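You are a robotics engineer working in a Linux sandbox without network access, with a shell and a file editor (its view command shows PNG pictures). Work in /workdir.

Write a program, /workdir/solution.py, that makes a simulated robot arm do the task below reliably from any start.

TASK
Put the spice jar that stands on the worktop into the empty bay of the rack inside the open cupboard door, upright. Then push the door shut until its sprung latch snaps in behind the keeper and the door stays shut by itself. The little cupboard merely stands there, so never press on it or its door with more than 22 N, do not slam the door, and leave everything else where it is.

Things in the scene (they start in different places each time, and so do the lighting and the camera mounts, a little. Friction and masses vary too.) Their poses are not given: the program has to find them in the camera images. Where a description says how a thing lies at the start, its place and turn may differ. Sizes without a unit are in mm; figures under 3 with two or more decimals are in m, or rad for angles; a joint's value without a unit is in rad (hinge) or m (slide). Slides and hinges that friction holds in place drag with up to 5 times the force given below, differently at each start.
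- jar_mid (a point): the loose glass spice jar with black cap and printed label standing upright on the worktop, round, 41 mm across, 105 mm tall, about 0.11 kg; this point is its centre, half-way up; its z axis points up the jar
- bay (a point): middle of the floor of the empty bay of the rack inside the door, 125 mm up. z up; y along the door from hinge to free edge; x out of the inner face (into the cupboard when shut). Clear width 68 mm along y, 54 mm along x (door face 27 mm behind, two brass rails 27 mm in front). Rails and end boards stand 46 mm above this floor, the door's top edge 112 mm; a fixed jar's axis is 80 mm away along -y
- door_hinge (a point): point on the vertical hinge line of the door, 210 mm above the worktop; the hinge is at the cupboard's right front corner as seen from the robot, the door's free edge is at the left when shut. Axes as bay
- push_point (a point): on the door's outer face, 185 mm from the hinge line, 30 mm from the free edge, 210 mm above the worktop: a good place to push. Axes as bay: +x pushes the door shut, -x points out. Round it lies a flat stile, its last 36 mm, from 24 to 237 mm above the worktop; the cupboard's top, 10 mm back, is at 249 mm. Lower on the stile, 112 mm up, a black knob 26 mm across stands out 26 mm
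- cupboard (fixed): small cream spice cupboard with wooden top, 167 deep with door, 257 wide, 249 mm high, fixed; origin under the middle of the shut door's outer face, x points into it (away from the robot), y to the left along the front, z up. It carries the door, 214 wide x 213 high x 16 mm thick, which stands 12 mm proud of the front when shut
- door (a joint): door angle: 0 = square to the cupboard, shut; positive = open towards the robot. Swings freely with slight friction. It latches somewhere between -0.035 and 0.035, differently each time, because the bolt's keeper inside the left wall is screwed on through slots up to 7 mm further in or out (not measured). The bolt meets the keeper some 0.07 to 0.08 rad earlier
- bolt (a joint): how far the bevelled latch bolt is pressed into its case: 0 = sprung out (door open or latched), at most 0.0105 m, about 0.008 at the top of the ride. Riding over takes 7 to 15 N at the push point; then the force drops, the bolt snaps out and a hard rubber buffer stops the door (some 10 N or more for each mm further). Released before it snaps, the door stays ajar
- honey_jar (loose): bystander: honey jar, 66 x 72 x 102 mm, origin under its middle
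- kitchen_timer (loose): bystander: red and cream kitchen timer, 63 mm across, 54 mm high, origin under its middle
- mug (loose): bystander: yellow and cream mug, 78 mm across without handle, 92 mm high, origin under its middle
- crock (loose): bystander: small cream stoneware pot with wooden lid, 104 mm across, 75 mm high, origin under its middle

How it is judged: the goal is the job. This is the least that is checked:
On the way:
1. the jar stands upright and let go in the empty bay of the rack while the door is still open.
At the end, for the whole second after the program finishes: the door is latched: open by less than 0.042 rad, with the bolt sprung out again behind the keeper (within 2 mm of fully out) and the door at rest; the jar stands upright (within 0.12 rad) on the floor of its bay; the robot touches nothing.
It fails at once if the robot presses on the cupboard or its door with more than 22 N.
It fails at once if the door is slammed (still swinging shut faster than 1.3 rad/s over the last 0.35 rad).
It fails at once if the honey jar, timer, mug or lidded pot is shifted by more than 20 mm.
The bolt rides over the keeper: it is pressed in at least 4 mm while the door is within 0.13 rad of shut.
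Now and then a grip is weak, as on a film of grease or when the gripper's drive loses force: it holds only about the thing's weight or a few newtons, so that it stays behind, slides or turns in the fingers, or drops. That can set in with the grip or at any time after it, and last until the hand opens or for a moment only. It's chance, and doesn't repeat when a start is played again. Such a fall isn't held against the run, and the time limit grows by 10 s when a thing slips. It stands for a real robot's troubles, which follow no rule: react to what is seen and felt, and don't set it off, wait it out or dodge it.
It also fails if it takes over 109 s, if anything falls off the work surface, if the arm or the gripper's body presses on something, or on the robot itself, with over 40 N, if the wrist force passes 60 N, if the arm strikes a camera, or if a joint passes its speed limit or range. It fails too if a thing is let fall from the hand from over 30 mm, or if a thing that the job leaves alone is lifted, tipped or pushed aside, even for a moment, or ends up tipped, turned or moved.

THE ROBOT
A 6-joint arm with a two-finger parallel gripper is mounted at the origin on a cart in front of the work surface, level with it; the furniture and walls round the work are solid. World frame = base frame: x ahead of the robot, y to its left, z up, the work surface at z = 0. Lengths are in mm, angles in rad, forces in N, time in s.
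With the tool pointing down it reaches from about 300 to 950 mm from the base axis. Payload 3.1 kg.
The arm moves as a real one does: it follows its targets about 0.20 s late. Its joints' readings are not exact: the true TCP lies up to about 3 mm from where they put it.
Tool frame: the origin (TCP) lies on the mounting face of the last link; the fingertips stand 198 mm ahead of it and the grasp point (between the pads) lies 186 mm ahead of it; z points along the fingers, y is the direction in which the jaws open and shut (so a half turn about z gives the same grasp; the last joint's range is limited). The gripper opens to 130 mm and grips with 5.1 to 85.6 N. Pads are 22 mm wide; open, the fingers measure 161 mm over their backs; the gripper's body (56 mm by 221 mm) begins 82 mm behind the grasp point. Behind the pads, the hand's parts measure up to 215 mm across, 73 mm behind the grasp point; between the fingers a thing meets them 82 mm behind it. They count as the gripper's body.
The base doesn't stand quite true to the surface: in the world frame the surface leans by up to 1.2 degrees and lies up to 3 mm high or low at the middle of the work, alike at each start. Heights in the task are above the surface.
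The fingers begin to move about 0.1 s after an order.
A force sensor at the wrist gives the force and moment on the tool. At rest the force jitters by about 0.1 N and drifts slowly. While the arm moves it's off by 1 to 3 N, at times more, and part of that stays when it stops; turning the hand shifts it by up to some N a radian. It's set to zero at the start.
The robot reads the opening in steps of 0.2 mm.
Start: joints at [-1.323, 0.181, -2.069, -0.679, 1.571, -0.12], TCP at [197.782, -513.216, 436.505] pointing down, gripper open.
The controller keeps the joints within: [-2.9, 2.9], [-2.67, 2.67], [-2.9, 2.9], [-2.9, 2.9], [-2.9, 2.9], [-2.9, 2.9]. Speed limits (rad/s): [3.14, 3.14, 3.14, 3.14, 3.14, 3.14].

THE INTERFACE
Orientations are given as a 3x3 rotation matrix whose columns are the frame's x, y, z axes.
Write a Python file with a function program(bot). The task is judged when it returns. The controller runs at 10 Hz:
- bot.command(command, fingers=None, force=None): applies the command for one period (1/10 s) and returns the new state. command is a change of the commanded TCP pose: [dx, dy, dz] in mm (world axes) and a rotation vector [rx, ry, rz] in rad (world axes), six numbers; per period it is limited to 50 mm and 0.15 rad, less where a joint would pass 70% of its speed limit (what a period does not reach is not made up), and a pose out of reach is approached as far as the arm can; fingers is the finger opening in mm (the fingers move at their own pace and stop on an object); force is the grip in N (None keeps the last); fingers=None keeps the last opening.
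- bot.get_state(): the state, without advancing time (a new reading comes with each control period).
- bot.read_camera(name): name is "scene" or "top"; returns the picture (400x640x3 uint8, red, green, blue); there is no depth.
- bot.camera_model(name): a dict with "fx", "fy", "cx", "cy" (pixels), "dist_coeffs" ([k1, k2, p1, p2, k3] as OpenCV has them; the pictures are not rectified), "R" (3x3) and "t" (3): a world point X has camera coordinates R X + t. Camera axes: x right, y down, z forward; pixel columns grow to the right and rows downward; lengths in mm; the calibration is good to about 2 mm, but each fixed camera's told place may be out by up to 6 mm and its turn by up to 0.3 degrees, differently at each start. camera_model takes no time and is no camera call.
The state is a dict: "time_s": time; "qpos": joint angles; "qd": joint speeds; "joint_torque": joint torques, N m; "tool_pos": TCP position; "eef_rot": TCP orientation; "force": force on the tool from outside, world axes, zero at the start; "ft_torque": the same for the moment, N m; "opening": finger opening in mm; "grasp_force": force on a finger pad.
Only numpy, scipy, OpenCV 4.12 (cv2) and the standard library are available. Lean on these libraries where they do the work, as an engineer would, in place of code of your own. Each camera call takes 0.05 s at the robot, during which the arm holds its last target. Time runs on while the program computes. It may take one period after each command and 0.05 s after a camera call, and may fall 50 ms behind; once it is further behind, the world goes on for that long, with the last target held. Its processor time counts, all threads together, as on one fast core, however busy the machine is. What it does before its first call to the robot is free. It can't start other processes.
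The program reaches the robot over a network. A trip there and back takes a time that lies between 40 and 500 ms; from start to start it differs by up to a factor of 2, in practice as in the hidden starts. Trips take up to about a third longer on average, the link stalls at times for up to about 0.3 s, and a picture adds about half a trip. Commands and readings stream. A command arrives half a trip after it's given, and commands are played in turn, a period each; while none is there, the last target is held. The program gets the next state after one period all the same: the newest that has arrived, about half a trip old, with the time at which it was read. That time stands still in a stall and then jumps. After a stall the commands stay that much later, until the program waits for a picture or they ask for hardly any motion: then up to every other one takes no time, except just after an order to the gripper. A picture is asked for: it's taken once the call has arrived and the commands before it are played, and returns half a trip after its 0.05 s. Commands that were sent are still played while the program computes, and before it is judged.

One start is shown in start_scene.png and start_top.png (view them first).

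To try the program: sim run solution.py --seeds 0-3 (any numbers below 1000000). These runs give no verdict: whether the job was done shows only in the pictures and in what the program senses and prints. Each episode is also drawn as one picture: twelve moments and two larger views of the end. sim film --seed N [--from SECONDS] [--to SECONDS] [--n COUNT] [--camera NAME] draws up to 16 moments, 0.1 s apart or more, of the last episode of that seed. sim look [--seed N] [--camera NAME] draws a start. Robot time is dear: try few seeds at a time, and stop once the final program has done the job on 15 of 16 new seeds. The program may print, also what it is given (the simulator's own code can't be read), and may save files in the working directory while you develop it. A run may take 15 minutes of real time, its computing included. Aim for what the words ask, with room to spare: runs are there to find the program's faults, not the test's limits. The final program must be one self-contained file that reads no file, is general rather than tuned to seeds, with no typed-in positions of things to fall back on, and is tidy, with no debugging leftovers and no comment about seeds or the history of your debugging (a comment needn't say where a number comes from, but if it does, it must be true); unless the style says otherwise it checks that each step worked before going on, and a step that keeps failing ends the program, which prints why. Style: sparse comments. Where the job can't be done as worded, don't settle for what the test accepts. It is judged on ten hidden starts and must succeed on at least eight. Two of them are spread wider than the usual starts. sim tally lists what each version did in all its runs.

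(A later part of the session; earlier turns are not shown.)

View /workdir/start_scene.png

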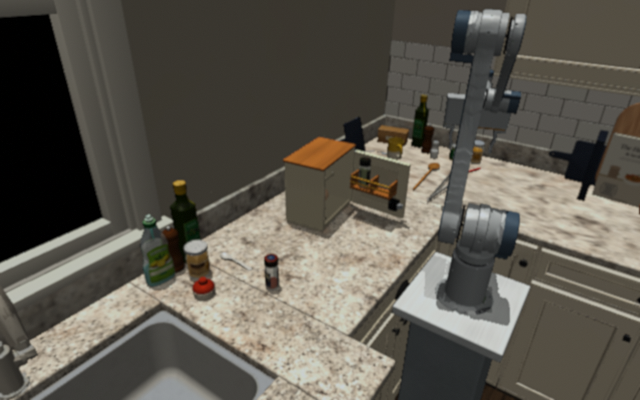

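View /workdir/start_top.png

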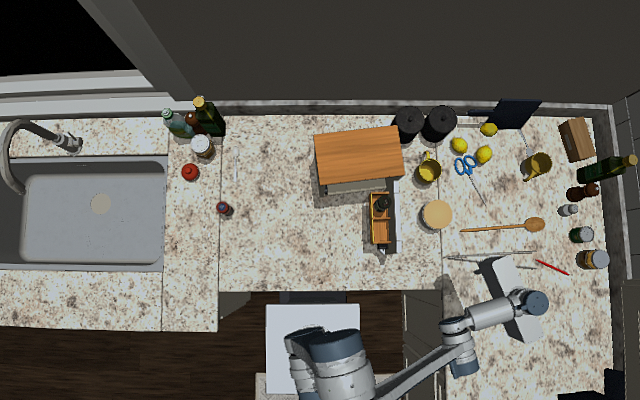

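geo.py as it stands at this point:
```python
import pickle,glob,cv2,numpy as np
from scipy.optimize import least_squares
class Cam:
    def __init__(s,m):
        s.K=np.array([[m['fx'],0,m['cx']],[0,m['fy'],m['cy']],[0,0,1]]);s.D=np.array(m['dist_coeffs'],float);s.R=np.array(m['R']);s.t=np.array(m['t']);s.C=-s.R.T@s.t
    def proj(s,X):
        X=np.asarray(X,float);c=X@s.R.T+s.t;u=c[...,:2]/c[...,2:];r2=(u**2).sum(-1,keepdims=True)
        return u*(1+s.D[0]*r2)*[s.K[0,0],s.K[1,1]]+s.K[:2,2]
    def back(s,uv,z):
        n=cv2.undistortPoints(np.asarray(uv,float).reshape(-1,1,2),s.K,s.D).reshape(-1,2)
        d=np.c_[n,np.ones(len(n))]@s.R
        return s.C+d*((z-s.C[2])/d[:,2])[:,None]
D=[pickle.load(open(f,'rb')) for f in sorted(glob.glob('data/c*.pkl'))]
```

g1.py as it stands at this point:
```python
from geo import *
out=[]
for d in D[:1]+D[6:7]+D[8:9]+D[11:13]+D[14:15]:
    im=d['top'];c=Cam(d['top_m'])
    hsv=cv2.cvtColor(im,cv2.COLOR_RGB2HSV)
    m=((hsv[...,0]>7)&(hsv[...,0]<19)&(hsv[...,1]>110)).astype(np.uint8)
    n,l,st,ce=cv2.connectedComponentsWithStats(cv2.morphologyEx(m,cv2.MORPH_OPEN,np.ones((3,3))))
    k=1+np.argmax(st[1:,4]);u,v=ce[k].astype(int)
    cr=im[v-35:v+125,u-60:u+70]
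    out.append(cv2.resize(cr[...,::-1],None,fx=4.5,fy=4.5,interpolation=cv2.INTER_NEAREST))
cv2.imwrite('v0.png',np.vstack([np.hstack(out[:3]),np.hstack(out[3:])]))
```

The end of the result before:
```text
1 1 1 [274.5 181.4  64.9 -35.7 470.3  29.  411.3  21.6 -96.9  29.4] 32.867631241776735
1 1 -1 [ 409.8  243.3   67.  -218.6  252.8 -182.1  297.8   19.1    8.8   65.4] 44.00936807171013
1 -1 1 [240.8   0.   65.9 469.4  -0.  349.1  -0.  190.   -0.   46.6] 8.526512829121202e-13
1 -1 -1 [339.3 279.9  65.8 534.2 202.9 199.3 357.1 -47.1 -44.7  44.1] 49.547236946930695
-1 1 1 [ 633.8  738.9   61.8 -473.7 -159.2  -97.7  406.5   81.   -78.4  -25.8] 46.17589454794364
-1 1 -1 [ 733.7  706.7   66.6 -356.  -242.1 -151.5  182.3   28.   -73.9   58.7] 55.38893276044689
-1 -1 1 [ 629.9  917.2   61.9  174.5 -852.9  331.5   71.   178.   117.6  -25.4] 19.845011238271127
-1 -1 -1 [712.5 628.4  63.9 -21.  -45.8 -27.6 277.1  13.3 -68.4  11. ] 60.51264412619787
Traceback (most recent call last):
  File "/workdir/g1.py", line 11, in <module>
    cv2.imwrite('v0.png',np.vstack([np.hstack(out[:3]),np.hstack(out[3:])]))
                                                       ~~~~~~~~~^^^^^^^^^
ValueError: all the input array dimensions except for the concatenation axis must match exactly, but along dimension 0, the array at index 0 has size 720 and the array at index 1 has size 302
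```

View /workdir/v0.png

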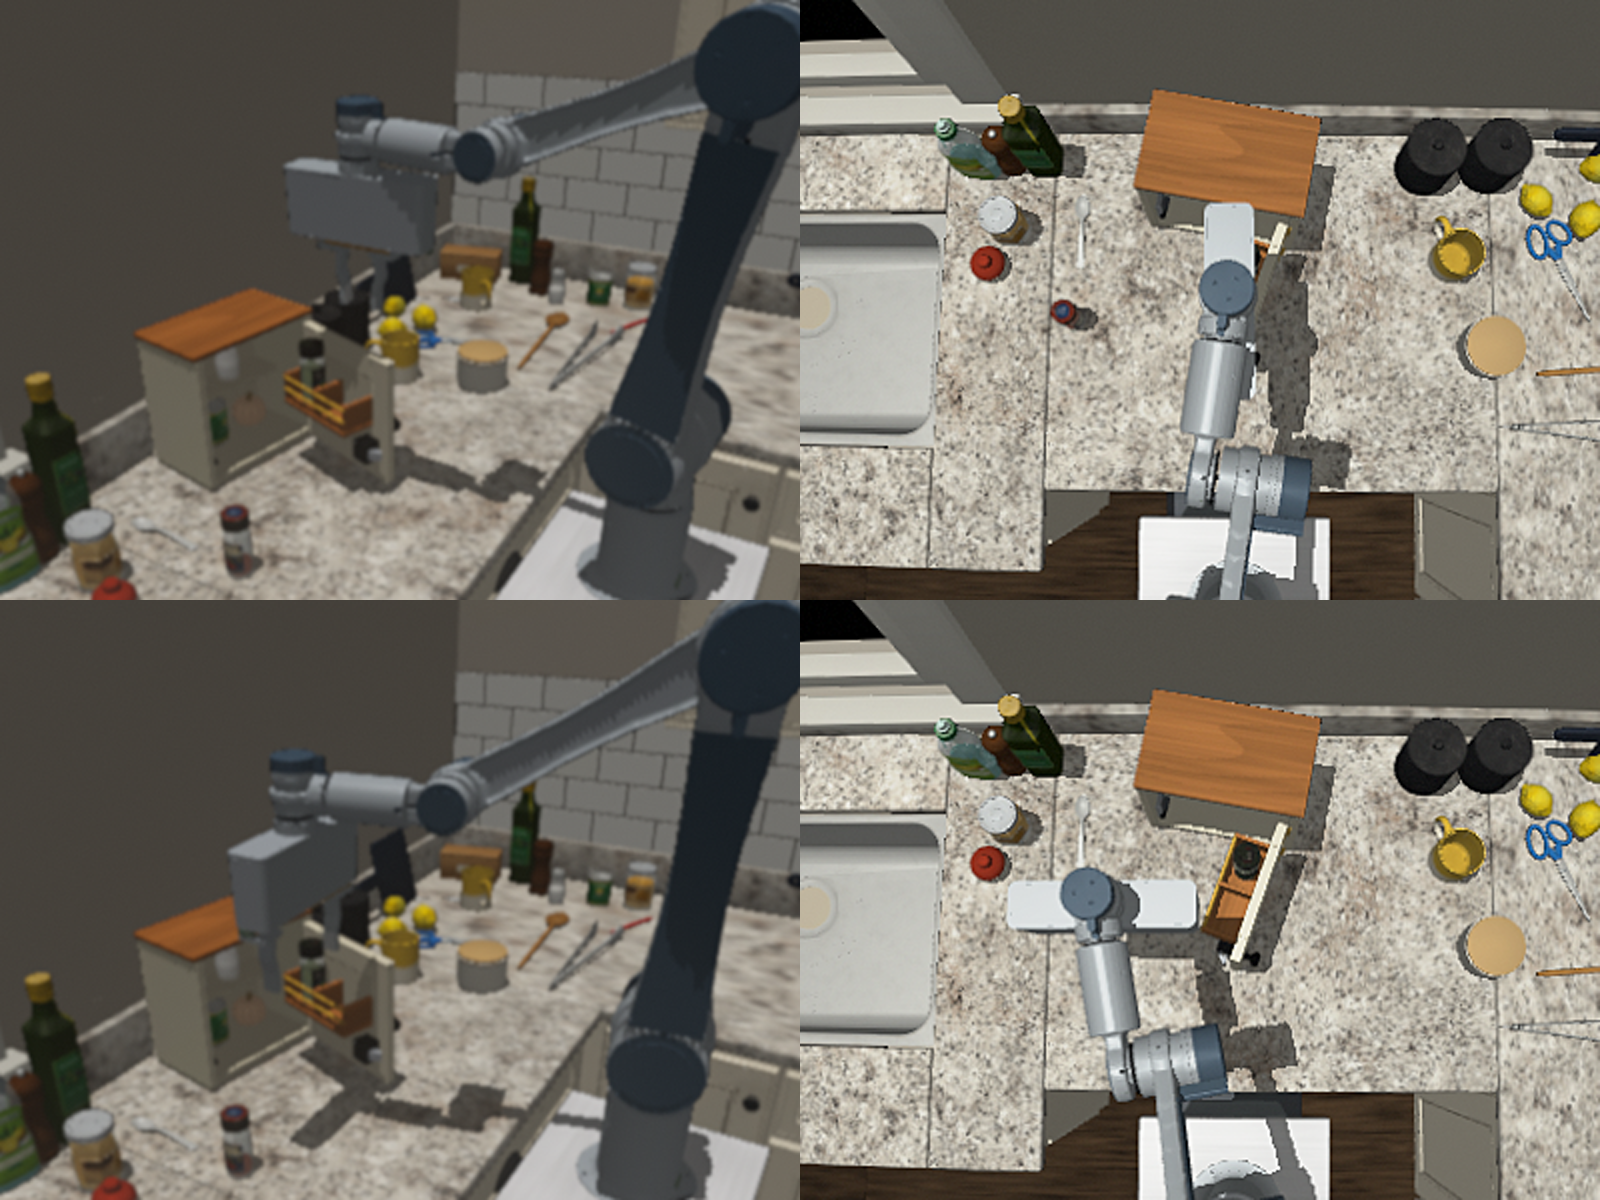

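```bash
cd /workdir; sed -i 's/(hsv\[...,1\]>110))/(hsv[...,1]>110)\&(hsv[...,2]>90))/' g1.py; python3 g1.py
cat > g2.py <<'E'
from geo import *
for d in D:
    im=d['top'];c=Cam(d['top_m'])
    hsv=cv2.cvtColor(im,cv2.COLOR_RGB2HSV)
    m=((hsv[...,0]>7)&(hsv[...,0]<19)&(hsv[...,1]>110)&(hsv[...,2]>90)).astype(np.uint8)
    n,l,st,ce=cv2.connectedComponentsWithStats(cv2.morphologyEx(m,cv2.MORPH_OPEN,np.ones((3,3))))
    k=1+np.argmax(st[1:,4]);v,u=np.nonzero(l==k)
    X=c.back(np.c_[u,v],249)
    print(np.median(hsv[l==k],0),np.median(im[l==k],0),np.median(im[240:280,230:420].reshape(-1,3),0),[np.round(x,1) for x in cv2.minAreaRect(X[:,:2].astype(np.float32))])
E
python3 g2.py
```

View /workdir/v0.png

```text
[ 14. 162. 164.] [164. 107.  59.] [192. 185. 172.] [array([711.7,  10.5]), array([256.1, 156.1]), np.float64(79.5)]
[ 15. 168. 182.] [182. 121.  62.] [210. 201. 184.] [array([ 682.3, -114.9]), array([256.5, 156.6]), np.float64(81.4)]
[ 13. 175. 166.] [166. 102.  52.] [194. 184. 162.] [array([691.4, 102.2]), array([156.1, 254.6]), np.float64(8.6)]
[ 14. 161. 155.] [155. 104.  57.] [193. 186. 176.] [array([693.5,  -7.9]), array([155.2, 255.4]), np.float64(1.6)]
[ 14. 164. 196.] [196. 128.  69.] [214. 215. 199.] [array([684.1, -92.4]), array([253.6, 154.8]), np.float64(80.9)]
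[ 14. 174. 179.] [179. 114.  56.] [210. 212. 192.] [array([708.7, 103. ]), array([254.5, 155.4]), np.float64(84.9)]
[ 14. 155. 172.] [172. 118.  67.] [183. 180. 172.] [array([705.6, -49.3]), array([255.6, 156. ]), np.float64(87.4)]
[ 14. 169. 143.] [143.  93.  48.] [185. 179. 167.] [array([712. ,  55.8]), array([255.1, 155.6]), np.float64(84.2)]
[ 14. 166. 167.] [167. 110.  58.] [186.  178.5 166. ] [array([696.4, -18.3]), array([254.9, 154.5]), np.float64(80.1)]
[ 13. 161. 180.] [180. 116.  66.] [201. 190. 175.] [array([697.2, -17.8]), array([255.2, 155.5]), np.float64(82.4)]
[ 15. 172. 177.] [177. 116.  58.] [209. 201. 185.] [array([701.4,   7.8]), array([155.6, 255.7]), np.float64(5.5)]
[ 14. 175. 190.] [190. 119.  59.] [215. 216. 190.] [array([697.6,  18.6]), array([155.8, 256.1]), np.float64(5.6)]
[ 14. 166. 164.] [164. 106.  57.] [204. 193. 178.] [array([644.9, -82.6]), array([155.7, 255.6]), np.float64(7.4)]
[ 14. 165. 171.] [171. 112.  61.] [206. 201. 188.] [array([708.3,  99.9]), array([255.1, 155.8]), np.float64(82.8)]
[ 14. 158. 158.] [158. 106.  60.] [187. 183. 171.] [array([722.9, -49.3]), array([255.7, 156.5]), np.float64(84.8)]
[ 14. 160. 197.] [197. 130.  73.] [211. 213. 198.] [array([707.8, -42. ]), array([255.2, 155.8]), np.float64(80.5)]
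```

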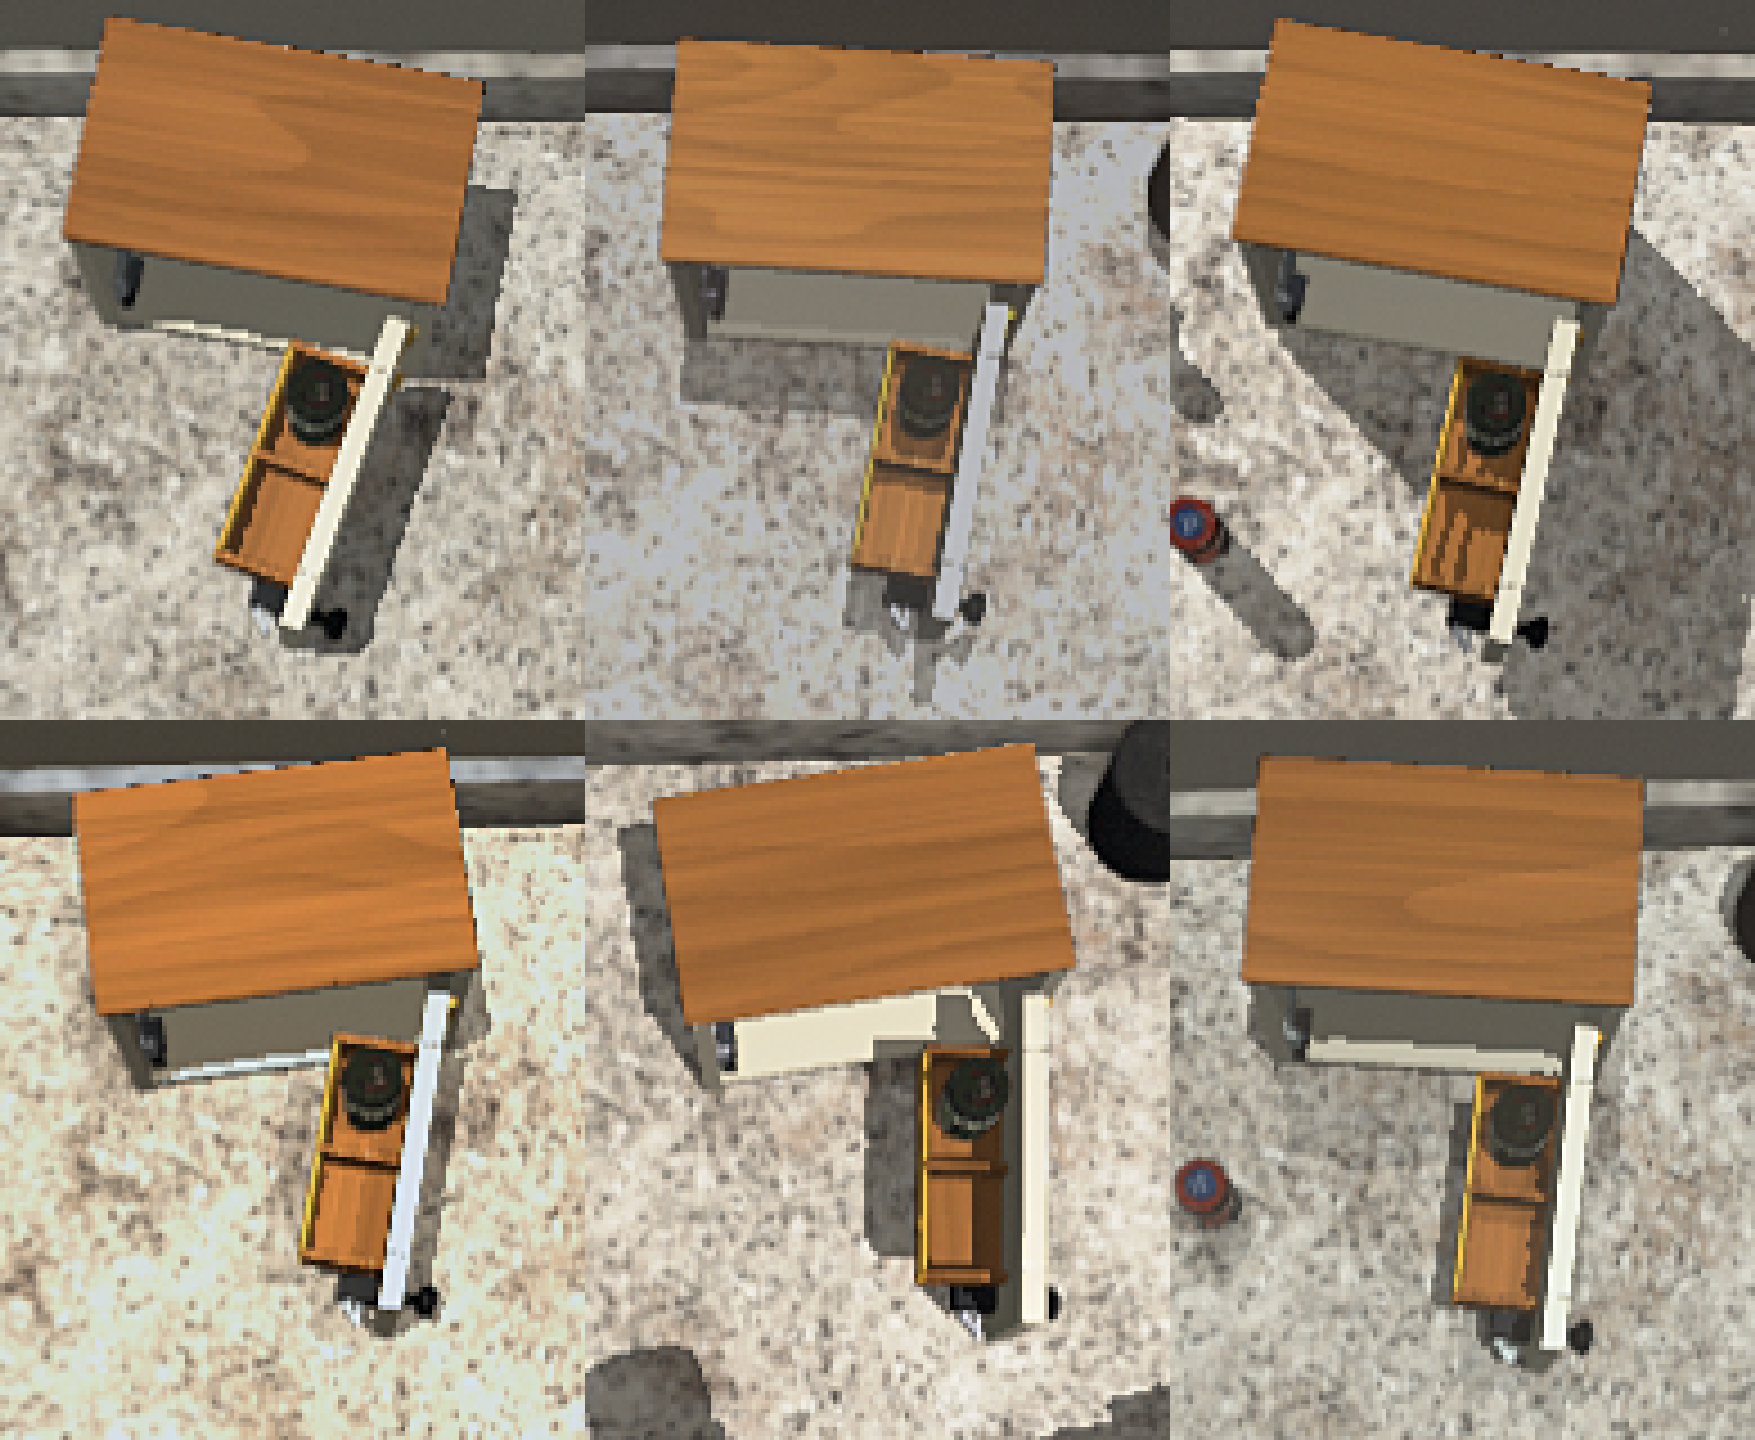

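```bash
cd /workdir; cat > ex2.py <<'E'
import numpy as np, cv2, pickle, time
from scipy.spatial.transform import Rotation as Ro
def program(bot):
    log=[];pics=[]
    s=bot.get_state(); P=s['tool_pos'].copy(); R=s['eef_rot'].copy()
    def go(p,Rt,n,f=None,w=0):
        nonlocal P,R
        p=np.array(p,float);dp=p-P; dr=Ro.from_matrix(Rt@R.T).as_rotvec()
        u=np.diff(0.5-0.5*np.cos(np.linspace(0,np.pi,n+1)))
        for a in u:
            s=bot.command(np.r_[dp*a,dr*a],fingers=f); P=P+dp*a; log.append((P.copy(),s))
        R=Rt
        for i in range(w): s=bot.command(np.zeros(6)); log.append((P.copy(),s))
        return s
    def snap():
        pics.append(dict(scene=bot.read_camera('scene'),top=bot.read_camera('top'),s=bot.get_state()))
    def D(yaw,tilt=0): return (Ro.from_euler('z',yaw)*Ro.from_euler('y',-tilt)).as_matrix()@np.diag([1.,-1,-1])
    snap()
    def touch(x,y,yaw):
        nonlocal P
        s=go([x,y,207],D(yaw),12,0,7);f0=s['force'];L=[]
        for i in range(80):
            s=bot.command([0,0,-0.3,0,0,0]);P=P+[0,0,-.3];L.append((P[2],s['tool_pos'][2]-198,*(s['force']-f0)))
            if s['force'][2]-f0[2]>3:break
        for i in range(7):
            s=bot.command(np.zeros(6));L.append((P[2],s['tool_pos'][2]-198,*(s['force']-f0)))
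        print(x,y,s['tool_pos']);print(np.array(L)[-16:].round(2))
        go([x,y,260],D(yaw),6,0,5);snap()
    go([370,-230,330],D(-1.57),14,0);touch(370,-230,-1.57)
    go([600,-230,300],D(-1.57),10);touch(600,-230,-1.57)
    go([500,-230,480],D(-1.57),10);go([360,330,480],D(0),20);touch(360,330,0)
    pickle.dump(dict(log=log,pics=pics,scene_m=bot.camera_model('scene'),top_m=bot.camera_model('top')),open('/workdir/data/ex2.pkl','wb'))
E
sim run ex2.py --seeds 0
```

```text
seed 0: ran (33.23 s)
  peaks (forces smoothed over 0.04 s; joint_speed as a share of its limit): {'wrist_N': 25.52, 'joint_speed': 0.42}
  printed:
    370 -230 [ 370.23296851 -228.66939226  197.62969028]
    [[ 1.959e+02  1.920e+00  4.200e-01  5.000e-02 -7.000e-02]
     [ 1.956e+02  1.640e+00  5.200e-01  1.800e-01 -1.100e-01]
     [ 1.953e+02  1.320e+00  4.500e-01  1.700e-01  6.000e-02]
     [ 1.950e+02  1.020e+00  3.500e-01 -1.000e-02  5.000e-02]
     [ 1.947e+02  7.200e-01  5.700e-01  1.700e-01  1.600e-01]
     [ 1.944e+02  4.400e-01  4.300e-01  7.000e-02  1.700e-01]
     [ 1.941e+02  1.100e-01  4.300e-01 -1.000e-01  1.200e-01]
     [ 1.938e+02 -1.600e-01  4.000e-02 -2.000e-02  1.100e+00]
     [ 1.935e+02 -2.400e-01 -1.420e+00  1.380e+00  5.600e+00]
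     [ 1.935e+02 -2.900e-01 -3.080e+00  2.550e+00  1.015e+01]
     [ 1.935e+02 -3.200e-01 -4.200e+00  3.560e+00  1.341e+01]
     [ 1.935e+02 -3.400e-01 -5.630e+00  4.820e+00  1.787e+01]
     [ 1.935e+02 -3.600e-01 -6.470e+00  5.520e+00  2.020e+01]
     [ 1.935e+02 -3.700e-01 -6.800e+00  5.790e+00  2.116e+01]
     [ 1.935e+02 -3.600e-01 -6.920e+00  5.960e+00  2.142e+01]
     [ 1.935e+02 -3.700e-01 -6.990e+00  5.810e+00  2.153e+01]]
    600 -230 [ 600.45169565 -228.84588912  194.70621066]
    [[ 1.929e+02 -1.000e+00  3.000e-02 -2.800e-01 -9.000e-02]
     [ 1.926e+02 -1.400e+00  0.000e+00  2.000e-02 -1.100e-01]
     [ 1.923e+02 -1.720e+00  3.000e-01 -3.500e-01 -2.100e-01]
     [ 1.920e+02 -1.990e+00  2.300e-01 -5.400e-01 -1.900e-01]
     [ 1.917e+02 -2.290e+00  2.300e-01 -5.600e-01  2.000e-02]
     [ 1.914e+02 -2.610e+00  1.000e-01 -1.300e-01  4.000e-02]
     [ 1.911e+02 -2.900e+00  1.600e-01 -2.900e-01 -2.600e-01]
     [ 1.908e+02 -3.110e+00 -1.280e+00  3.700e-01  2.030e+00]
     [ 1.905e+02 -3.170e+00 -4.130e+00  1.690e+00  6.230e+00]
     [ 1.905e+02 -3.210e+00 -5.730e+00  3.120e+00  9.140e+00]
     [ 1.905e+02 -3.230e+00 -7.490e+00  3.720e+00  1.188e+01]
     [ 1.905e+02 -3.260e+00 -9.190e+00  4.360e+00  1.451e+01]
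     [ 1.905e+02 -3.280e+00 -1.087e+01  5.170e+00  1.712e+01]
     [ 1.905e+02 -3.280e+00 -1.144e+01  5.470e+00  1.793e+01]
     [ 1.905e+02 -3.300e+00 -1.159e+01  5.440e+00  1.805e+01]
     [ 1.905e+02 -3.290e+00 -1.150e+01  5.520e+00  1.800e+01]]
    360 330 [360.20478678 330.6574941  204.97591424]
    [[ 2.031e+02  9.110e+00  5.000e-02 -3.300e-01  1.410e+00]
     [ 2.028e+02  9.050e+00 -1.400e-01 -2.800e-01  1.600e+00]
     [ 2.025e+02  9.050e+00 -1.400e-01 -2.800e-01  1.600e+00]
     [ 2.022e+02  8.240e+00  2.200e-01 -2.400e-01  1.380e+00]
     [ 2.019e+02  7.990e+00  1.000e-01 -1.100e-01  1.350e+00]
     [ 2.016e+02  7.850e+00  7.000e-02 -2.900e-01  1.410e+00]
     [ 2.013e+02  7.660e+00  3.300e-01 -2.900e-01  1.520e+00]
     [ 2.010e+02  7.400e+00  1.200e-01 -2.700e-01  1.470e+00]
     [ 2.007e+02  7.240e+00 -8.000e-01 -1.000e+00  3.360e+00]
     [ 2.007e+02  7.160e+00 -2.250e+00 -2.440e+00  7.520e+00]
     [ 2.007e+02  7.110e+00 -3.720e+00 -3.690e+00  1.112e+01]
     [ 2.007e+02  7.060e+00 -5.370e+00 -4.860e+00  1.506e+01]
     [ 2.007e+02  7.010e+00 -7.080e+00 -6.320e+00  1.888e+01]
     [ 2.007e+02  6.990e+00 -8.200e+00 -7.270e+00  2.166e+01]
     [ 2.007e+02  6.980e+00 -8.920e+00 -7.700e+00  2.318e+01]
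     [ 2.007e+02  6.980e+00 -9.000e+00 -7.900e+00  2.365e+01]]
seed 0 drawn, picture: /workdir/pics/film_18_0.png
1 run
```

```bash
cd /workdir; cat > g3.py <<'E'
from geo import *
out=[];out2=[]
for f in('ex1','ex2'):
    d=pickle.load(open(f'data/{f}.pkl','rb'))
    for p in d['pics']:
        s=p['s'];X=s['tool_pos']-s['eef_rot'][:,2]*90
        for n,o in(('top',out),('scene',out2)):
            c=Cam(d[n+'_m']);u,v=c.proj(X).round().astype(int)
            im=cv2.copyMakeBorder(p[n],100,100,100,100,0)
            o.append(cv2.resize(im[v+70:v+130,u+70:u+130,::-1],None,fx=6,fy=6,interpolation=cv2.INTER_NEAREST))
        print(X,p['top'][tuple(Cam(d['top_m']).proj(X).round().astype(int)[::-1])])
k=[0,1,2,6,7,8]
A=[out[i] for i in k];B=[out2[i] for i in k]
cv2.imwrite('v0.png',np.vstack([np.hstack(A[:3]),np.hstack(A[3:]),np.hstack(B[:3]),np.hstack(B[3:])]))
E
python3 g3.py
```

View /workdir/v0.png

```text
[ 197.41851446 -514.68792611  523.83518499] [ 77  94 106]
[450.59743293   1.54739757 612.59101073] [ 94 109 124]
[450.1212971  150.78649281 572.67625291] [ 98 115 129]
[265.74609107 150.78834639 514.94231469] [65 79 90]
[430.52493093 281.40287669 531.94764337] [ 74  91 105]
[ 197.41851446 -514.68792611  523.83518499] [ 77  94 106]
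[ 370.53669233 -228.49608584  352.66214079] [ 87 102 117]
[ 600.56909447 -228.43325656  352.66256672] [ 83 100 114]
[360.07022418 330.8245297  352.6574823 ] [ 98 115 129]
```

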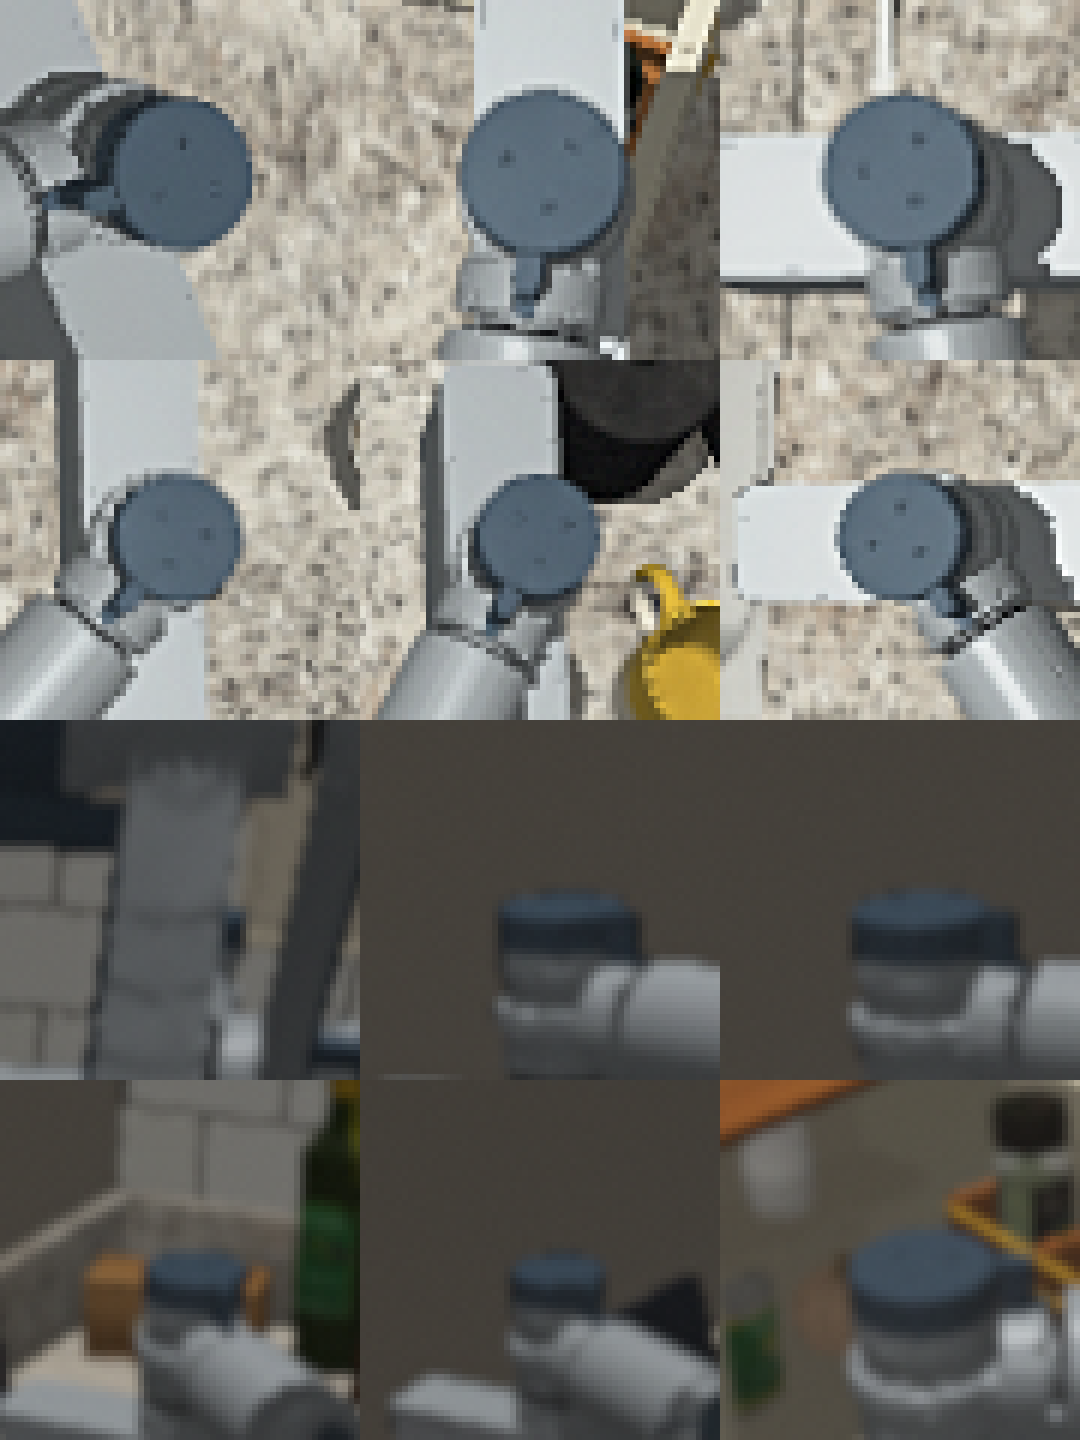

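```bash
cd /workdir; cat > per.py <<'E'
import cv2, numpy as np
from scipy.ndimage import map_coordinates, gaussian_filter1d
from scipy.optimize import least_squares
from scipy.spatial.transform import Rotation as Rot
SURFACE_R = Rot.from_rotvec([0.0131, 0.0126, 0]).as_matrix()
SURFACE_T = np.array([0, 0, 7.5])
def rot_z(a): return Rot.from_rotvec([0,0,a]).as_matrix()
class Camera:
    def __init__(self, model):
        self.K = np.array([[model["fx"], 0, model["cx"]], [0, model["fy"], model["cy"]], [0, 0, 1]])
        self.dist = np.array(model["dist_coeffs"], float)
        R, t = np.array(model["R"]), np.array(model["t"])
        self.told_R = R @ SURFACE_R
        self.told_centre = SURFACE_R.T @ (-R.T @ t - SURFACE_T)
        self.correct(np.zeros(6))
    def correct(self, c):
        self.R = Rot.from_rotvec(c[3:]).as_matrix() @ self.told_R
        self.centre = self.told_centre + c[:3]
    def project(self, points):
        points=np.asarray(points,float)
        local = (points.reshape(-1,3) - self.centre) @ self.R.T
        return cv2.projectPoints(local, np.zeros(3), np.zeros(3), self.K, self.dist)[0].reshape(points.shape[:-1]+(2,))
    def lift(self, pixels, z):
        n = cv2.undistortPoints(np.asarray(pixels, float).reshape(-1, 1, 2), self.K, self.dist).reshape(-1, 2)
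        rays = np.c_[n, np.ones(len(n))] @ self.R
        return self.centre + rays * ((z - self.centre[2]) / rays[:, 2])[:, None]
def sample(img,px): return map_coordinates(img,[px[...,1],px[...,0]],order=1,mode='nearest')
def fit_outline(cam,feature,outline,guess,reaches=(8,4),floor=4):
    p=np.array(guess,float)
    for reach in reaches:
        pts,out=outline(p)
        steps=np.arange(-reach-3,reach+3.01,0.5)
        prof=sample(feature,cam.project(pts[:,None]+out[:,None]*steps[:,None]))
        drop=-gaussian_filter1d(prof,3,axis=1,order=1)[:,6:-6]*2
        k=drop.argmax(1);good=drop.max(1)>floor
        found=pts+out*steps[6:-6][k][:,None]
        def res(q):
            a,n=outline(q);return ((a-found)*n).sum(1)[good]
        r=least_squares(res,p,loss='cauchy',f_scale=1.0,x_scale='jac');p=r.x
    return p,np.sum(np.abs(r.fun)<2)/len(pts),res(p),good
def segs(lst,step=4):
    P=[];N=[]
    for a,b,n in lst:
        k=max(3,int(np.linalg.norm(np.subtract(a,b))/step));P.append(np.linspace(a,b,k));N.append(np.tile(n,(k,1)))
    return np.vstack(P),np.vstack(N).astype(float)
def rect(x0,x1,y0,y1,z,m=4,step=4):
    return segs([((x0,y0+m,z),(x0,y1-m,z),(-1,0,0)),((x1,y0+m,z),(x1,y1-m,z),(1,0,0)),((x0+m,y0,z),(x1-m,y0,z),(0,-1,0)),((x0+m,y1,z),(x1-m,y1,z),(0,1,0))],step)
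def placed(shape,x,y,yaw):
    R=rot_z(yaw);return shape[0]@R.T+[x,y,0],shape[1]@R.T
TOP=rect(10,167,-128.5,128.5,249)
def wood_mask(im):
    hsv=cv2.cvtColor(im,cv2.COLOR_RGB2HSV)
    return cv2.inRange(hsv,(8,110,70),(19,255,255))
def find_cupboard(cam,im):
    m=cv2.morphologyEx(wood_mask(im),cv2.MORPH_OPEN,np.ones((5,5)))
    best=None
    for c in cv2.findContours(m,cv2.RETR_EXTERNAL,cv2.CHAIN_APPROX_SIMPLE)[0]:
        X=cam.lift(c,249)[:,:2].astype(np.float32)
        ce,(w,h),a=cv2.minAreaRect(X)
        e=abs(max(w,h)-257)+abs(min(w,h)-157)
        if best is None or e<best[0]: best=(e,ce,np.radians(a)+(np.pi/2 if w>h else 0))
    yaw=(best[2]+np.pi/2)%np.pi-np.pi/2
    o=np.array(best[1])-88.5*rot_z(yaw)[:2,0]
    f=im[...,0].astype(np.float32)-im[...,2]
    return fit_outline(cam,f,lambda p:placed(TOP,*p),[*o,yaw])
E
cat > g4.py <<'E'
from per import *
from geo import D
import pickle
np.set_printoptions(precision=2,suppress=True,linewidth=160)
H=np.array([0,-107.,0]);rows=[];rect_ims=[]
STRIP=rect(0,16,0,214,237,m=3,step=2.5)
for d in D:
    cam=Camera(d['top_m']);im=d['top']
    p,q,r,g=find_cupboard(cam,im)
    h=rot_z(p[2])@H+[p[0],p[1],0]
    wm=wood_mask(im).astype(np.float32)/255
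    G=np.stack(np.meshgrid(np.arange(-10,110,4.),np.arange(10,200,4.),[160.]),-1).reshape(-1,3)
    w=np.where((G[:,0]>20)&(G[:,0]<75)&(G[:,1]>25)&(G[:,1]<175),1,-1)
    A=np.arange(0.3,2.3,0.01)
    sc=[(sample(wm,cam.project(G@rot_z(p[2]+a).T+h))*w).sum() for a in A];a=A[np.argmax(sc)]
    f=im[...,2].astype(np.float32)
    p2,q2,r2,_=fit_outline(cam,f,lambda p:placed(STRIP,*p),[h[0],h[1],p[2]+a],(8,5,3))
    o=rot_z(p[2]).T@np.r_[p2[:2]-p[:2],0]
    print(p,round(q,2),round(a,3),round(p2[2]-p[2],3),round(q2,2),o[:2]);rows.append((p2[2]-p[2],*o[:2]))
    ims=[]
    for z in (237,171):
        GG=np.stack(np.meshgrid(np.arange(-20,100,.5),np.arange(-20,240,.5),[z]),-1)[:,:,0]
        px=cam.project(GG@rot_z(p2[2]).T+[p2[0],p2[1],0]).astype(np.float32)
        ims.append(cv2.remap(im,px[...,0],px[...,1],cv2.INTER_LINEAR))
    rect_ims.append(ims)
rows=np.array(rows)
A=np.vstack([np.c_[np.eye(2),rot_z(a)[:2,:2]] for a in rows[:,0]]);x=np.linalg.lstsq(A,rows[:,1:].ravel(),rcond=None)[0];print(x,(A@x-rows[:,1:].ravel()).std())
M=np.array(rect_ims).mean(0).astype(np.uint8)
out=[]
for m in M:
    m=cv2.resize(m[...,::-1],None,fx=2.5,fy=2.5).copy()
    for y in range(-20,240,10): cv2.line(m,(0,(y+20)*5),(12,(y+20)*5),(0,0,255));cv2.putText(m,str(y),(14,(y+20)*5+4),0,.4,(0,0,255))
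    for y in range(-20,100,10): cv2.line(m,((y+20)*5,0),((y+20)*5,12),(0,0,255));cv2.putText(m,str(y),((y+20)*5-5,24),0,.4,(0,0,255))
    out.append(m)
cv2.imwrite('v0.png',np.hstack(out))
E
python3 g4.py
```

View /workdir/v0.png

```text
[622.2   29.31  -0.18] 1.0 1.44 1.414 1.0 [  -2.39 -107.4 ]
[592.64 -99.04  -0.15] 1.0 1.37 1.331 0.99 [  -2.63 -107.18]
[601.23  91.87   0.16] 0.9 1.43 1.417 0.99 [  -1.57 -107.41]
[602.4   -7.74   0.03] 0.95 1.51 1.469 0.97 [  -2.45 -107.15]
[594.89 -74.63  -0.16] 0.79 1.56 1.514 0.94 [  -0.42 -108.25]
[617.81 114.91  -0.08] 0.77 1.24 1.267 0.99 [  -1.57 -108.01]
[614.83 -42.88  -0.04] 1.0 1.5 1.452 0.97 [  -3.02 -107.37]
[621.    67.58  -0.1 ] 0.99 1.5 1.491 1.0 [  -2.74 -107.03]
[607.1   -0.15  -0.17] 0.91 1.58 1.535 1.0 [  -1.73 -107.63]
[606.73  -3.29  -0.13] 0.98 1.41 1.379 1.0 [  -1.59 -107.14]
[610.92   1.94   0.1 ] 0.99 1.3 1.257 1.0 [  -2.25 -106.99]
[607.28  12.17   0.1 ] 0.95 1.33 1.279 1.0 [  -2.46 -106.87]
[555.05 -91.56   0.13] 1.0 1.4 1.388 0.97 [  -1.51 -108.1 ]
[617.72 113.98  -0.12] 0.89 1.51 1.519 1.0 [  -2.62 -107.32]
[632.56 -38.82  -0.09] 1.0 1.56 1.521 0.99 [  -3.12 -107.48]
[618.23 -24.19  -0.17] 1.0 1.43 1.387 0.99 [  -2.08 -107.45]
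[  -1.18 -107.75    0.18    1.  ] 0.5469528764218868
```

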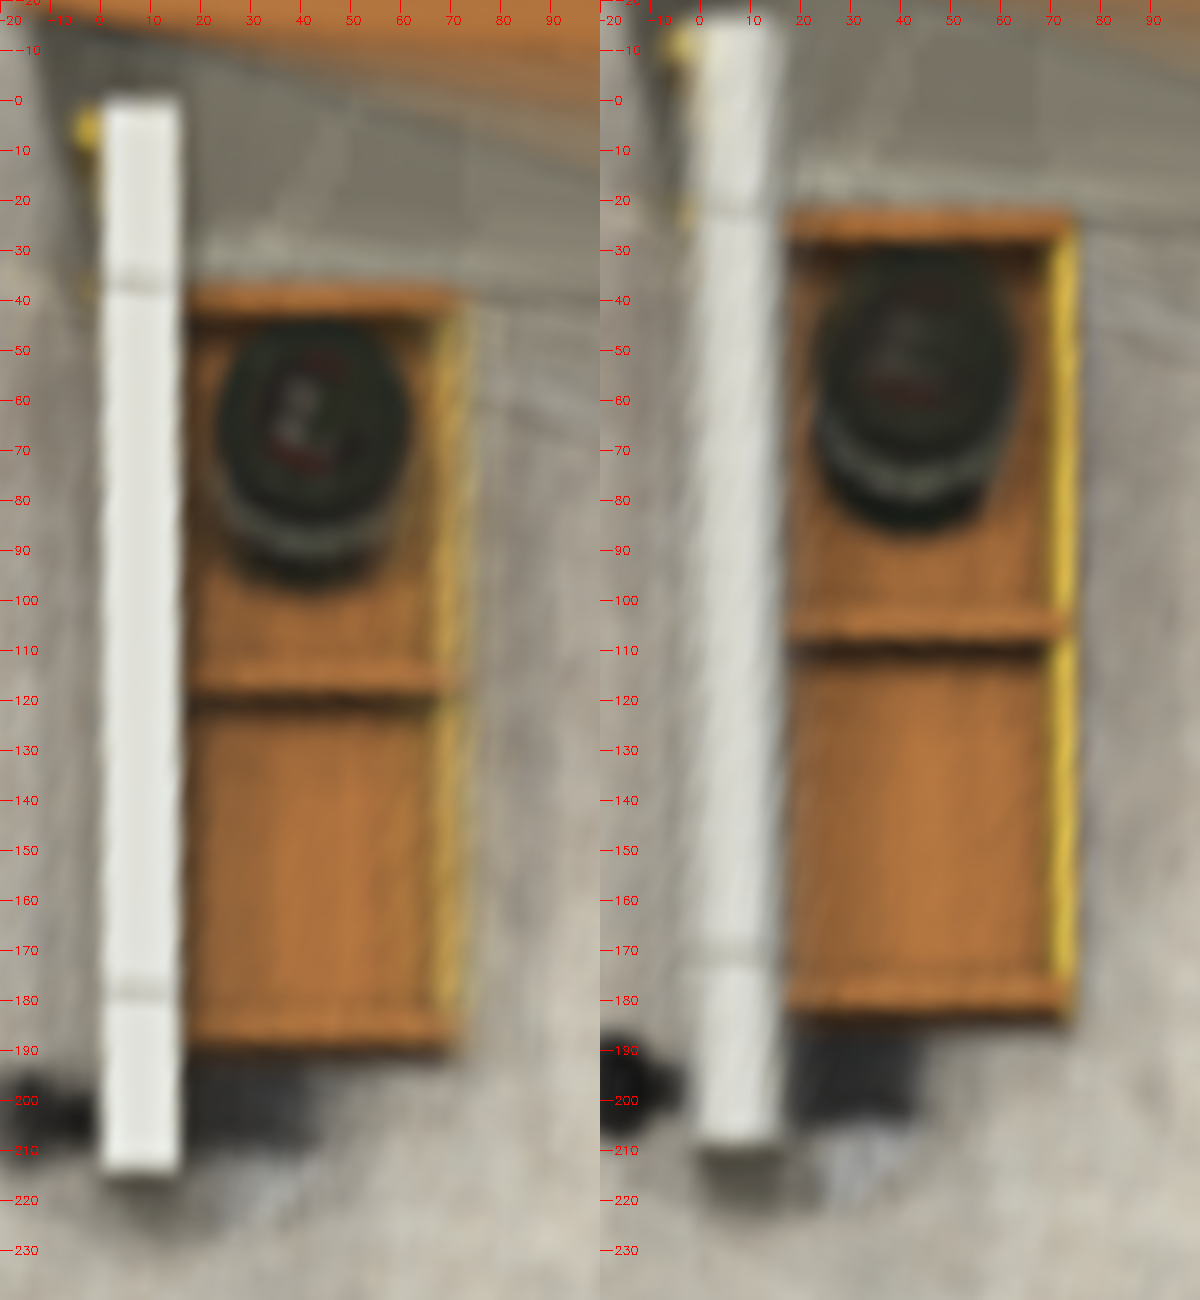

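```bash
cd /workdir; cat >> per.py <<'E'
def ring(r,n,z=0):
    a=np.arange(n)*2*np.pi/n;u=np.c_[np.cos(a),np.sin(a),0*a];return u*r+[0,0,z],u
def lid_score(cam,im,centres):
    f=im.astype(np.float32);tot=f.sum(2)+60
    blue=(f[...,2]-f[...,0])/tot;red=(f[...,0]-f[...,1]*.5-f[...,2]*.5)/tot
    b=sample(blue,cam.project(centres[:,None]+ring(7,8)[0])).mean(1)
    r=sample(red,cam.project(centres[:,None]+ring(16,12)[0]))
    return b,np.sort(r,1)[:,:8].mean(1)
def find_lid(cam,im):
    f=im.astype(np.float32);tot=f.sum(2)+60
    blue=cv2.blur((f[...,2]-f[...,0])/tot,(3,3));red=(f[...,0]-f[...,1]*.5-f[...,2]*.5)/tot
    v,u=np.nonzero((blue>0.03)&(cv2.dilate(red,np.ones((11,11)))>0.08))
    X=cam.lift(np.c_[u,v],105);b,r=lid_score(cam,im,X);s=np.minimum(b,r);k=s.argmax()
    far=np.linalg.norm(X-X[k],axis=1)>30
    disc=ring(11.5,24,105)
    p,q,res,_=fit_outline(cam,255*((f[...,2]-f[...,0])/tot),lambda p:(disc[0]+[p[0],p[1],0],disc[1]),X[k,:2],(4,3),2)
    return p,q,res.mean(),b[k],r[k],s[far].max(),len(X)
E
cat > g5.py <<'E'
from per import *
from geo import D
import pickle,time
np.set_printoptions(precision=3,suppress=True,linewidth=160)
out=[];o2=[]
for d in D:
    cam=Camera(d['top_m']);im=d['top'];t=time.time()
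    r=find_lid(cam,im);print(r[0],np.array(r[1:]),round(time.time()-t,3))
    X=np.r_[r[0],105]
    for n,o,h in(('top',out,12),('scene',o2,25)):
        c=Camera(d[n+'_m']);u,v=c.project(X-[0,0,50*(h>12)]).round().astype(int);k=200/(2*h)
        cr=cv2.resize(d[n][v-h:v+h,u-h:u+h,::-1],(200,200),interpolation=cv2.INTER_NEAREST).copy()
        for z in ((0,) if h==12 else (0,-105)):
          for p in c.project(X+ring(20.5,16,z)[0]): cv2.circle(cr,tuple(((p-[u-h,v-h]+.5)*k).astype(int).tolist()),1,(0,255,0),-1)
        o.append(cr)
cv2.imwrite('v0.png',np.vstack([np.hstack(out[:8]),np.hstack(o2[:8]),np.hstack(out[8:]),np.hstack(o2[8:])]))
# wrist cap
obs=[]
for f in('ex1','ex2'):
    d=pickle.load(open(f'data/{f}.pkl','rb'));cam=Camera(d['top_m'])
    for p in d['pics']:
        s=p['s'];im=p['top']
        if s['eef_rot'][2,2]>-.99: continue
        T=SURFACE_R.T@(s['tool_pos']-SURFACE_T);ax=SURFACE_R.T@s['eef_rot'][:,2];X=T-ax*88
        col=np.median([sample(im[...,i].astype(float),cam.project(X+ring(8,12)[0])) for i in range(3)],1)
        f=-np.minimum(np.linalg.norm(im-col,axis=2),50)
        disc=ring(27,48)
        q,g,res,_=fit_outline(cam,f,lambda p:(disc[0]+[p[0],p[1],X[2]],disc[1]),X[:2],(12,5,3),3)
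        print(X,q-X[:2],g,np.median(res));obs.append((T,ax,cam.project(np.r_[q,X[2]])))
def res(c):
    cam.correct(c[:6]);return np.r_[np.ravel([(cam.project(T-ax*c[6])-px)/0.3 for T,ax,px in obs]),c[:3]/3,c[3:6]/.0026]
r=least_squares(res,[0,0,0,0,0,0,88],x_scale='jac');print(r.x,r.fun)
E
python3 g5.py
```

View /workdir/v0.png

```text
[490.322 280.329] [  1.     -0.292   0.155   0.258   0.009 481.   ] 0.086
[438.308 349.004] [  1.     -0.333   0.158   0.259   0.013 534.   ] 0.03
[465.768 404.94 ] [  1.     -0.188   0.133   0.203   0.011 561.   ] 0.021
[546.293 338.23 ] [  1.     -0.562   0.163   0.284   0.004 504.   ] 0.021
[478.908 249.814] [  1.     -0.417   0.163   0.225   0.008 474.   ] 0.02
[458.705 242.06 ] [  1.     -0.208   0.153   0.263   0.009 632.   ] 0.022
[460.334 317.845] [  1.     -0.313   0.107   0.185  -0.012 377.   ] 0.018
[412.015 208.719] [  1.     -0.458   0.156   0.257   0.005 532.   ] 0.021
[471.284 162.469] [  1.     -0.5     0.153   0.24    0.008 487.   ] 0.02
[442.839 222.398] [  1.     -0.208   0.087   0.182   0.005 382.   ] 0.019
[414.271 160.455] [  1.     -0.354   0.156   0.228   0.007 444.   ] 0.02
[473.831 282.106] [  1.     -0.479   0.13    0.254   0.032 754.   ] 0.021
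[451.599 364.273] [  1.     -0.375   0.159   0.278   0.007 452.   ] 0.02
[423.4   288.547] [  1.     -0.396   0.155   0.255   0.007 478.   ] 0.02
[544.948 131.896] [  1.     -0.229   0.099   0.144  -0.    230.   ] 0.019
[448.217 247.531] [  1.     -0.25    0.087   0.166  -0.011 175.   ] 0.018
[ 190.872 -507.879  523.479] [ 1.923 -0.223] 0.9583333333333334 -0.006288756341048599
[442.966   9.471 608.649] [4.466 1.694] 0.9583333333333334 0.4770187067693642
[443.016 158.191 566.779] [5.062 2.027] 0.8541666666666666 0.7482112048225129
[ 190.872 -507.879  523.479] [ 1.923 -0.223] 0.9583333333333334 -0.006288756341048599
[ 366.168 -223.964  350.767] [3.568 0.893] 0.8958333333333334 0.5580909672201293
[ 596.182 -223.882  353.665] [ 3.916 -0.184] 0.9166666666666666 -0.023689266685123053
[355.759 335.324 343.304] [4.651 2.776] 0.8333333333333334 0.5282571172325002
[-3.095 -1.448 -0.033  0.001  0.     0.002 92.067] [ 0.012 -0.056  0.479  0.218 -0.133  0.599  0.012 -0.056  0.178  0.117 -0.436 -0.573 -0.123 -0.186 -1.032 -0.483 -0.011  0.27   0.067  0.941]
```

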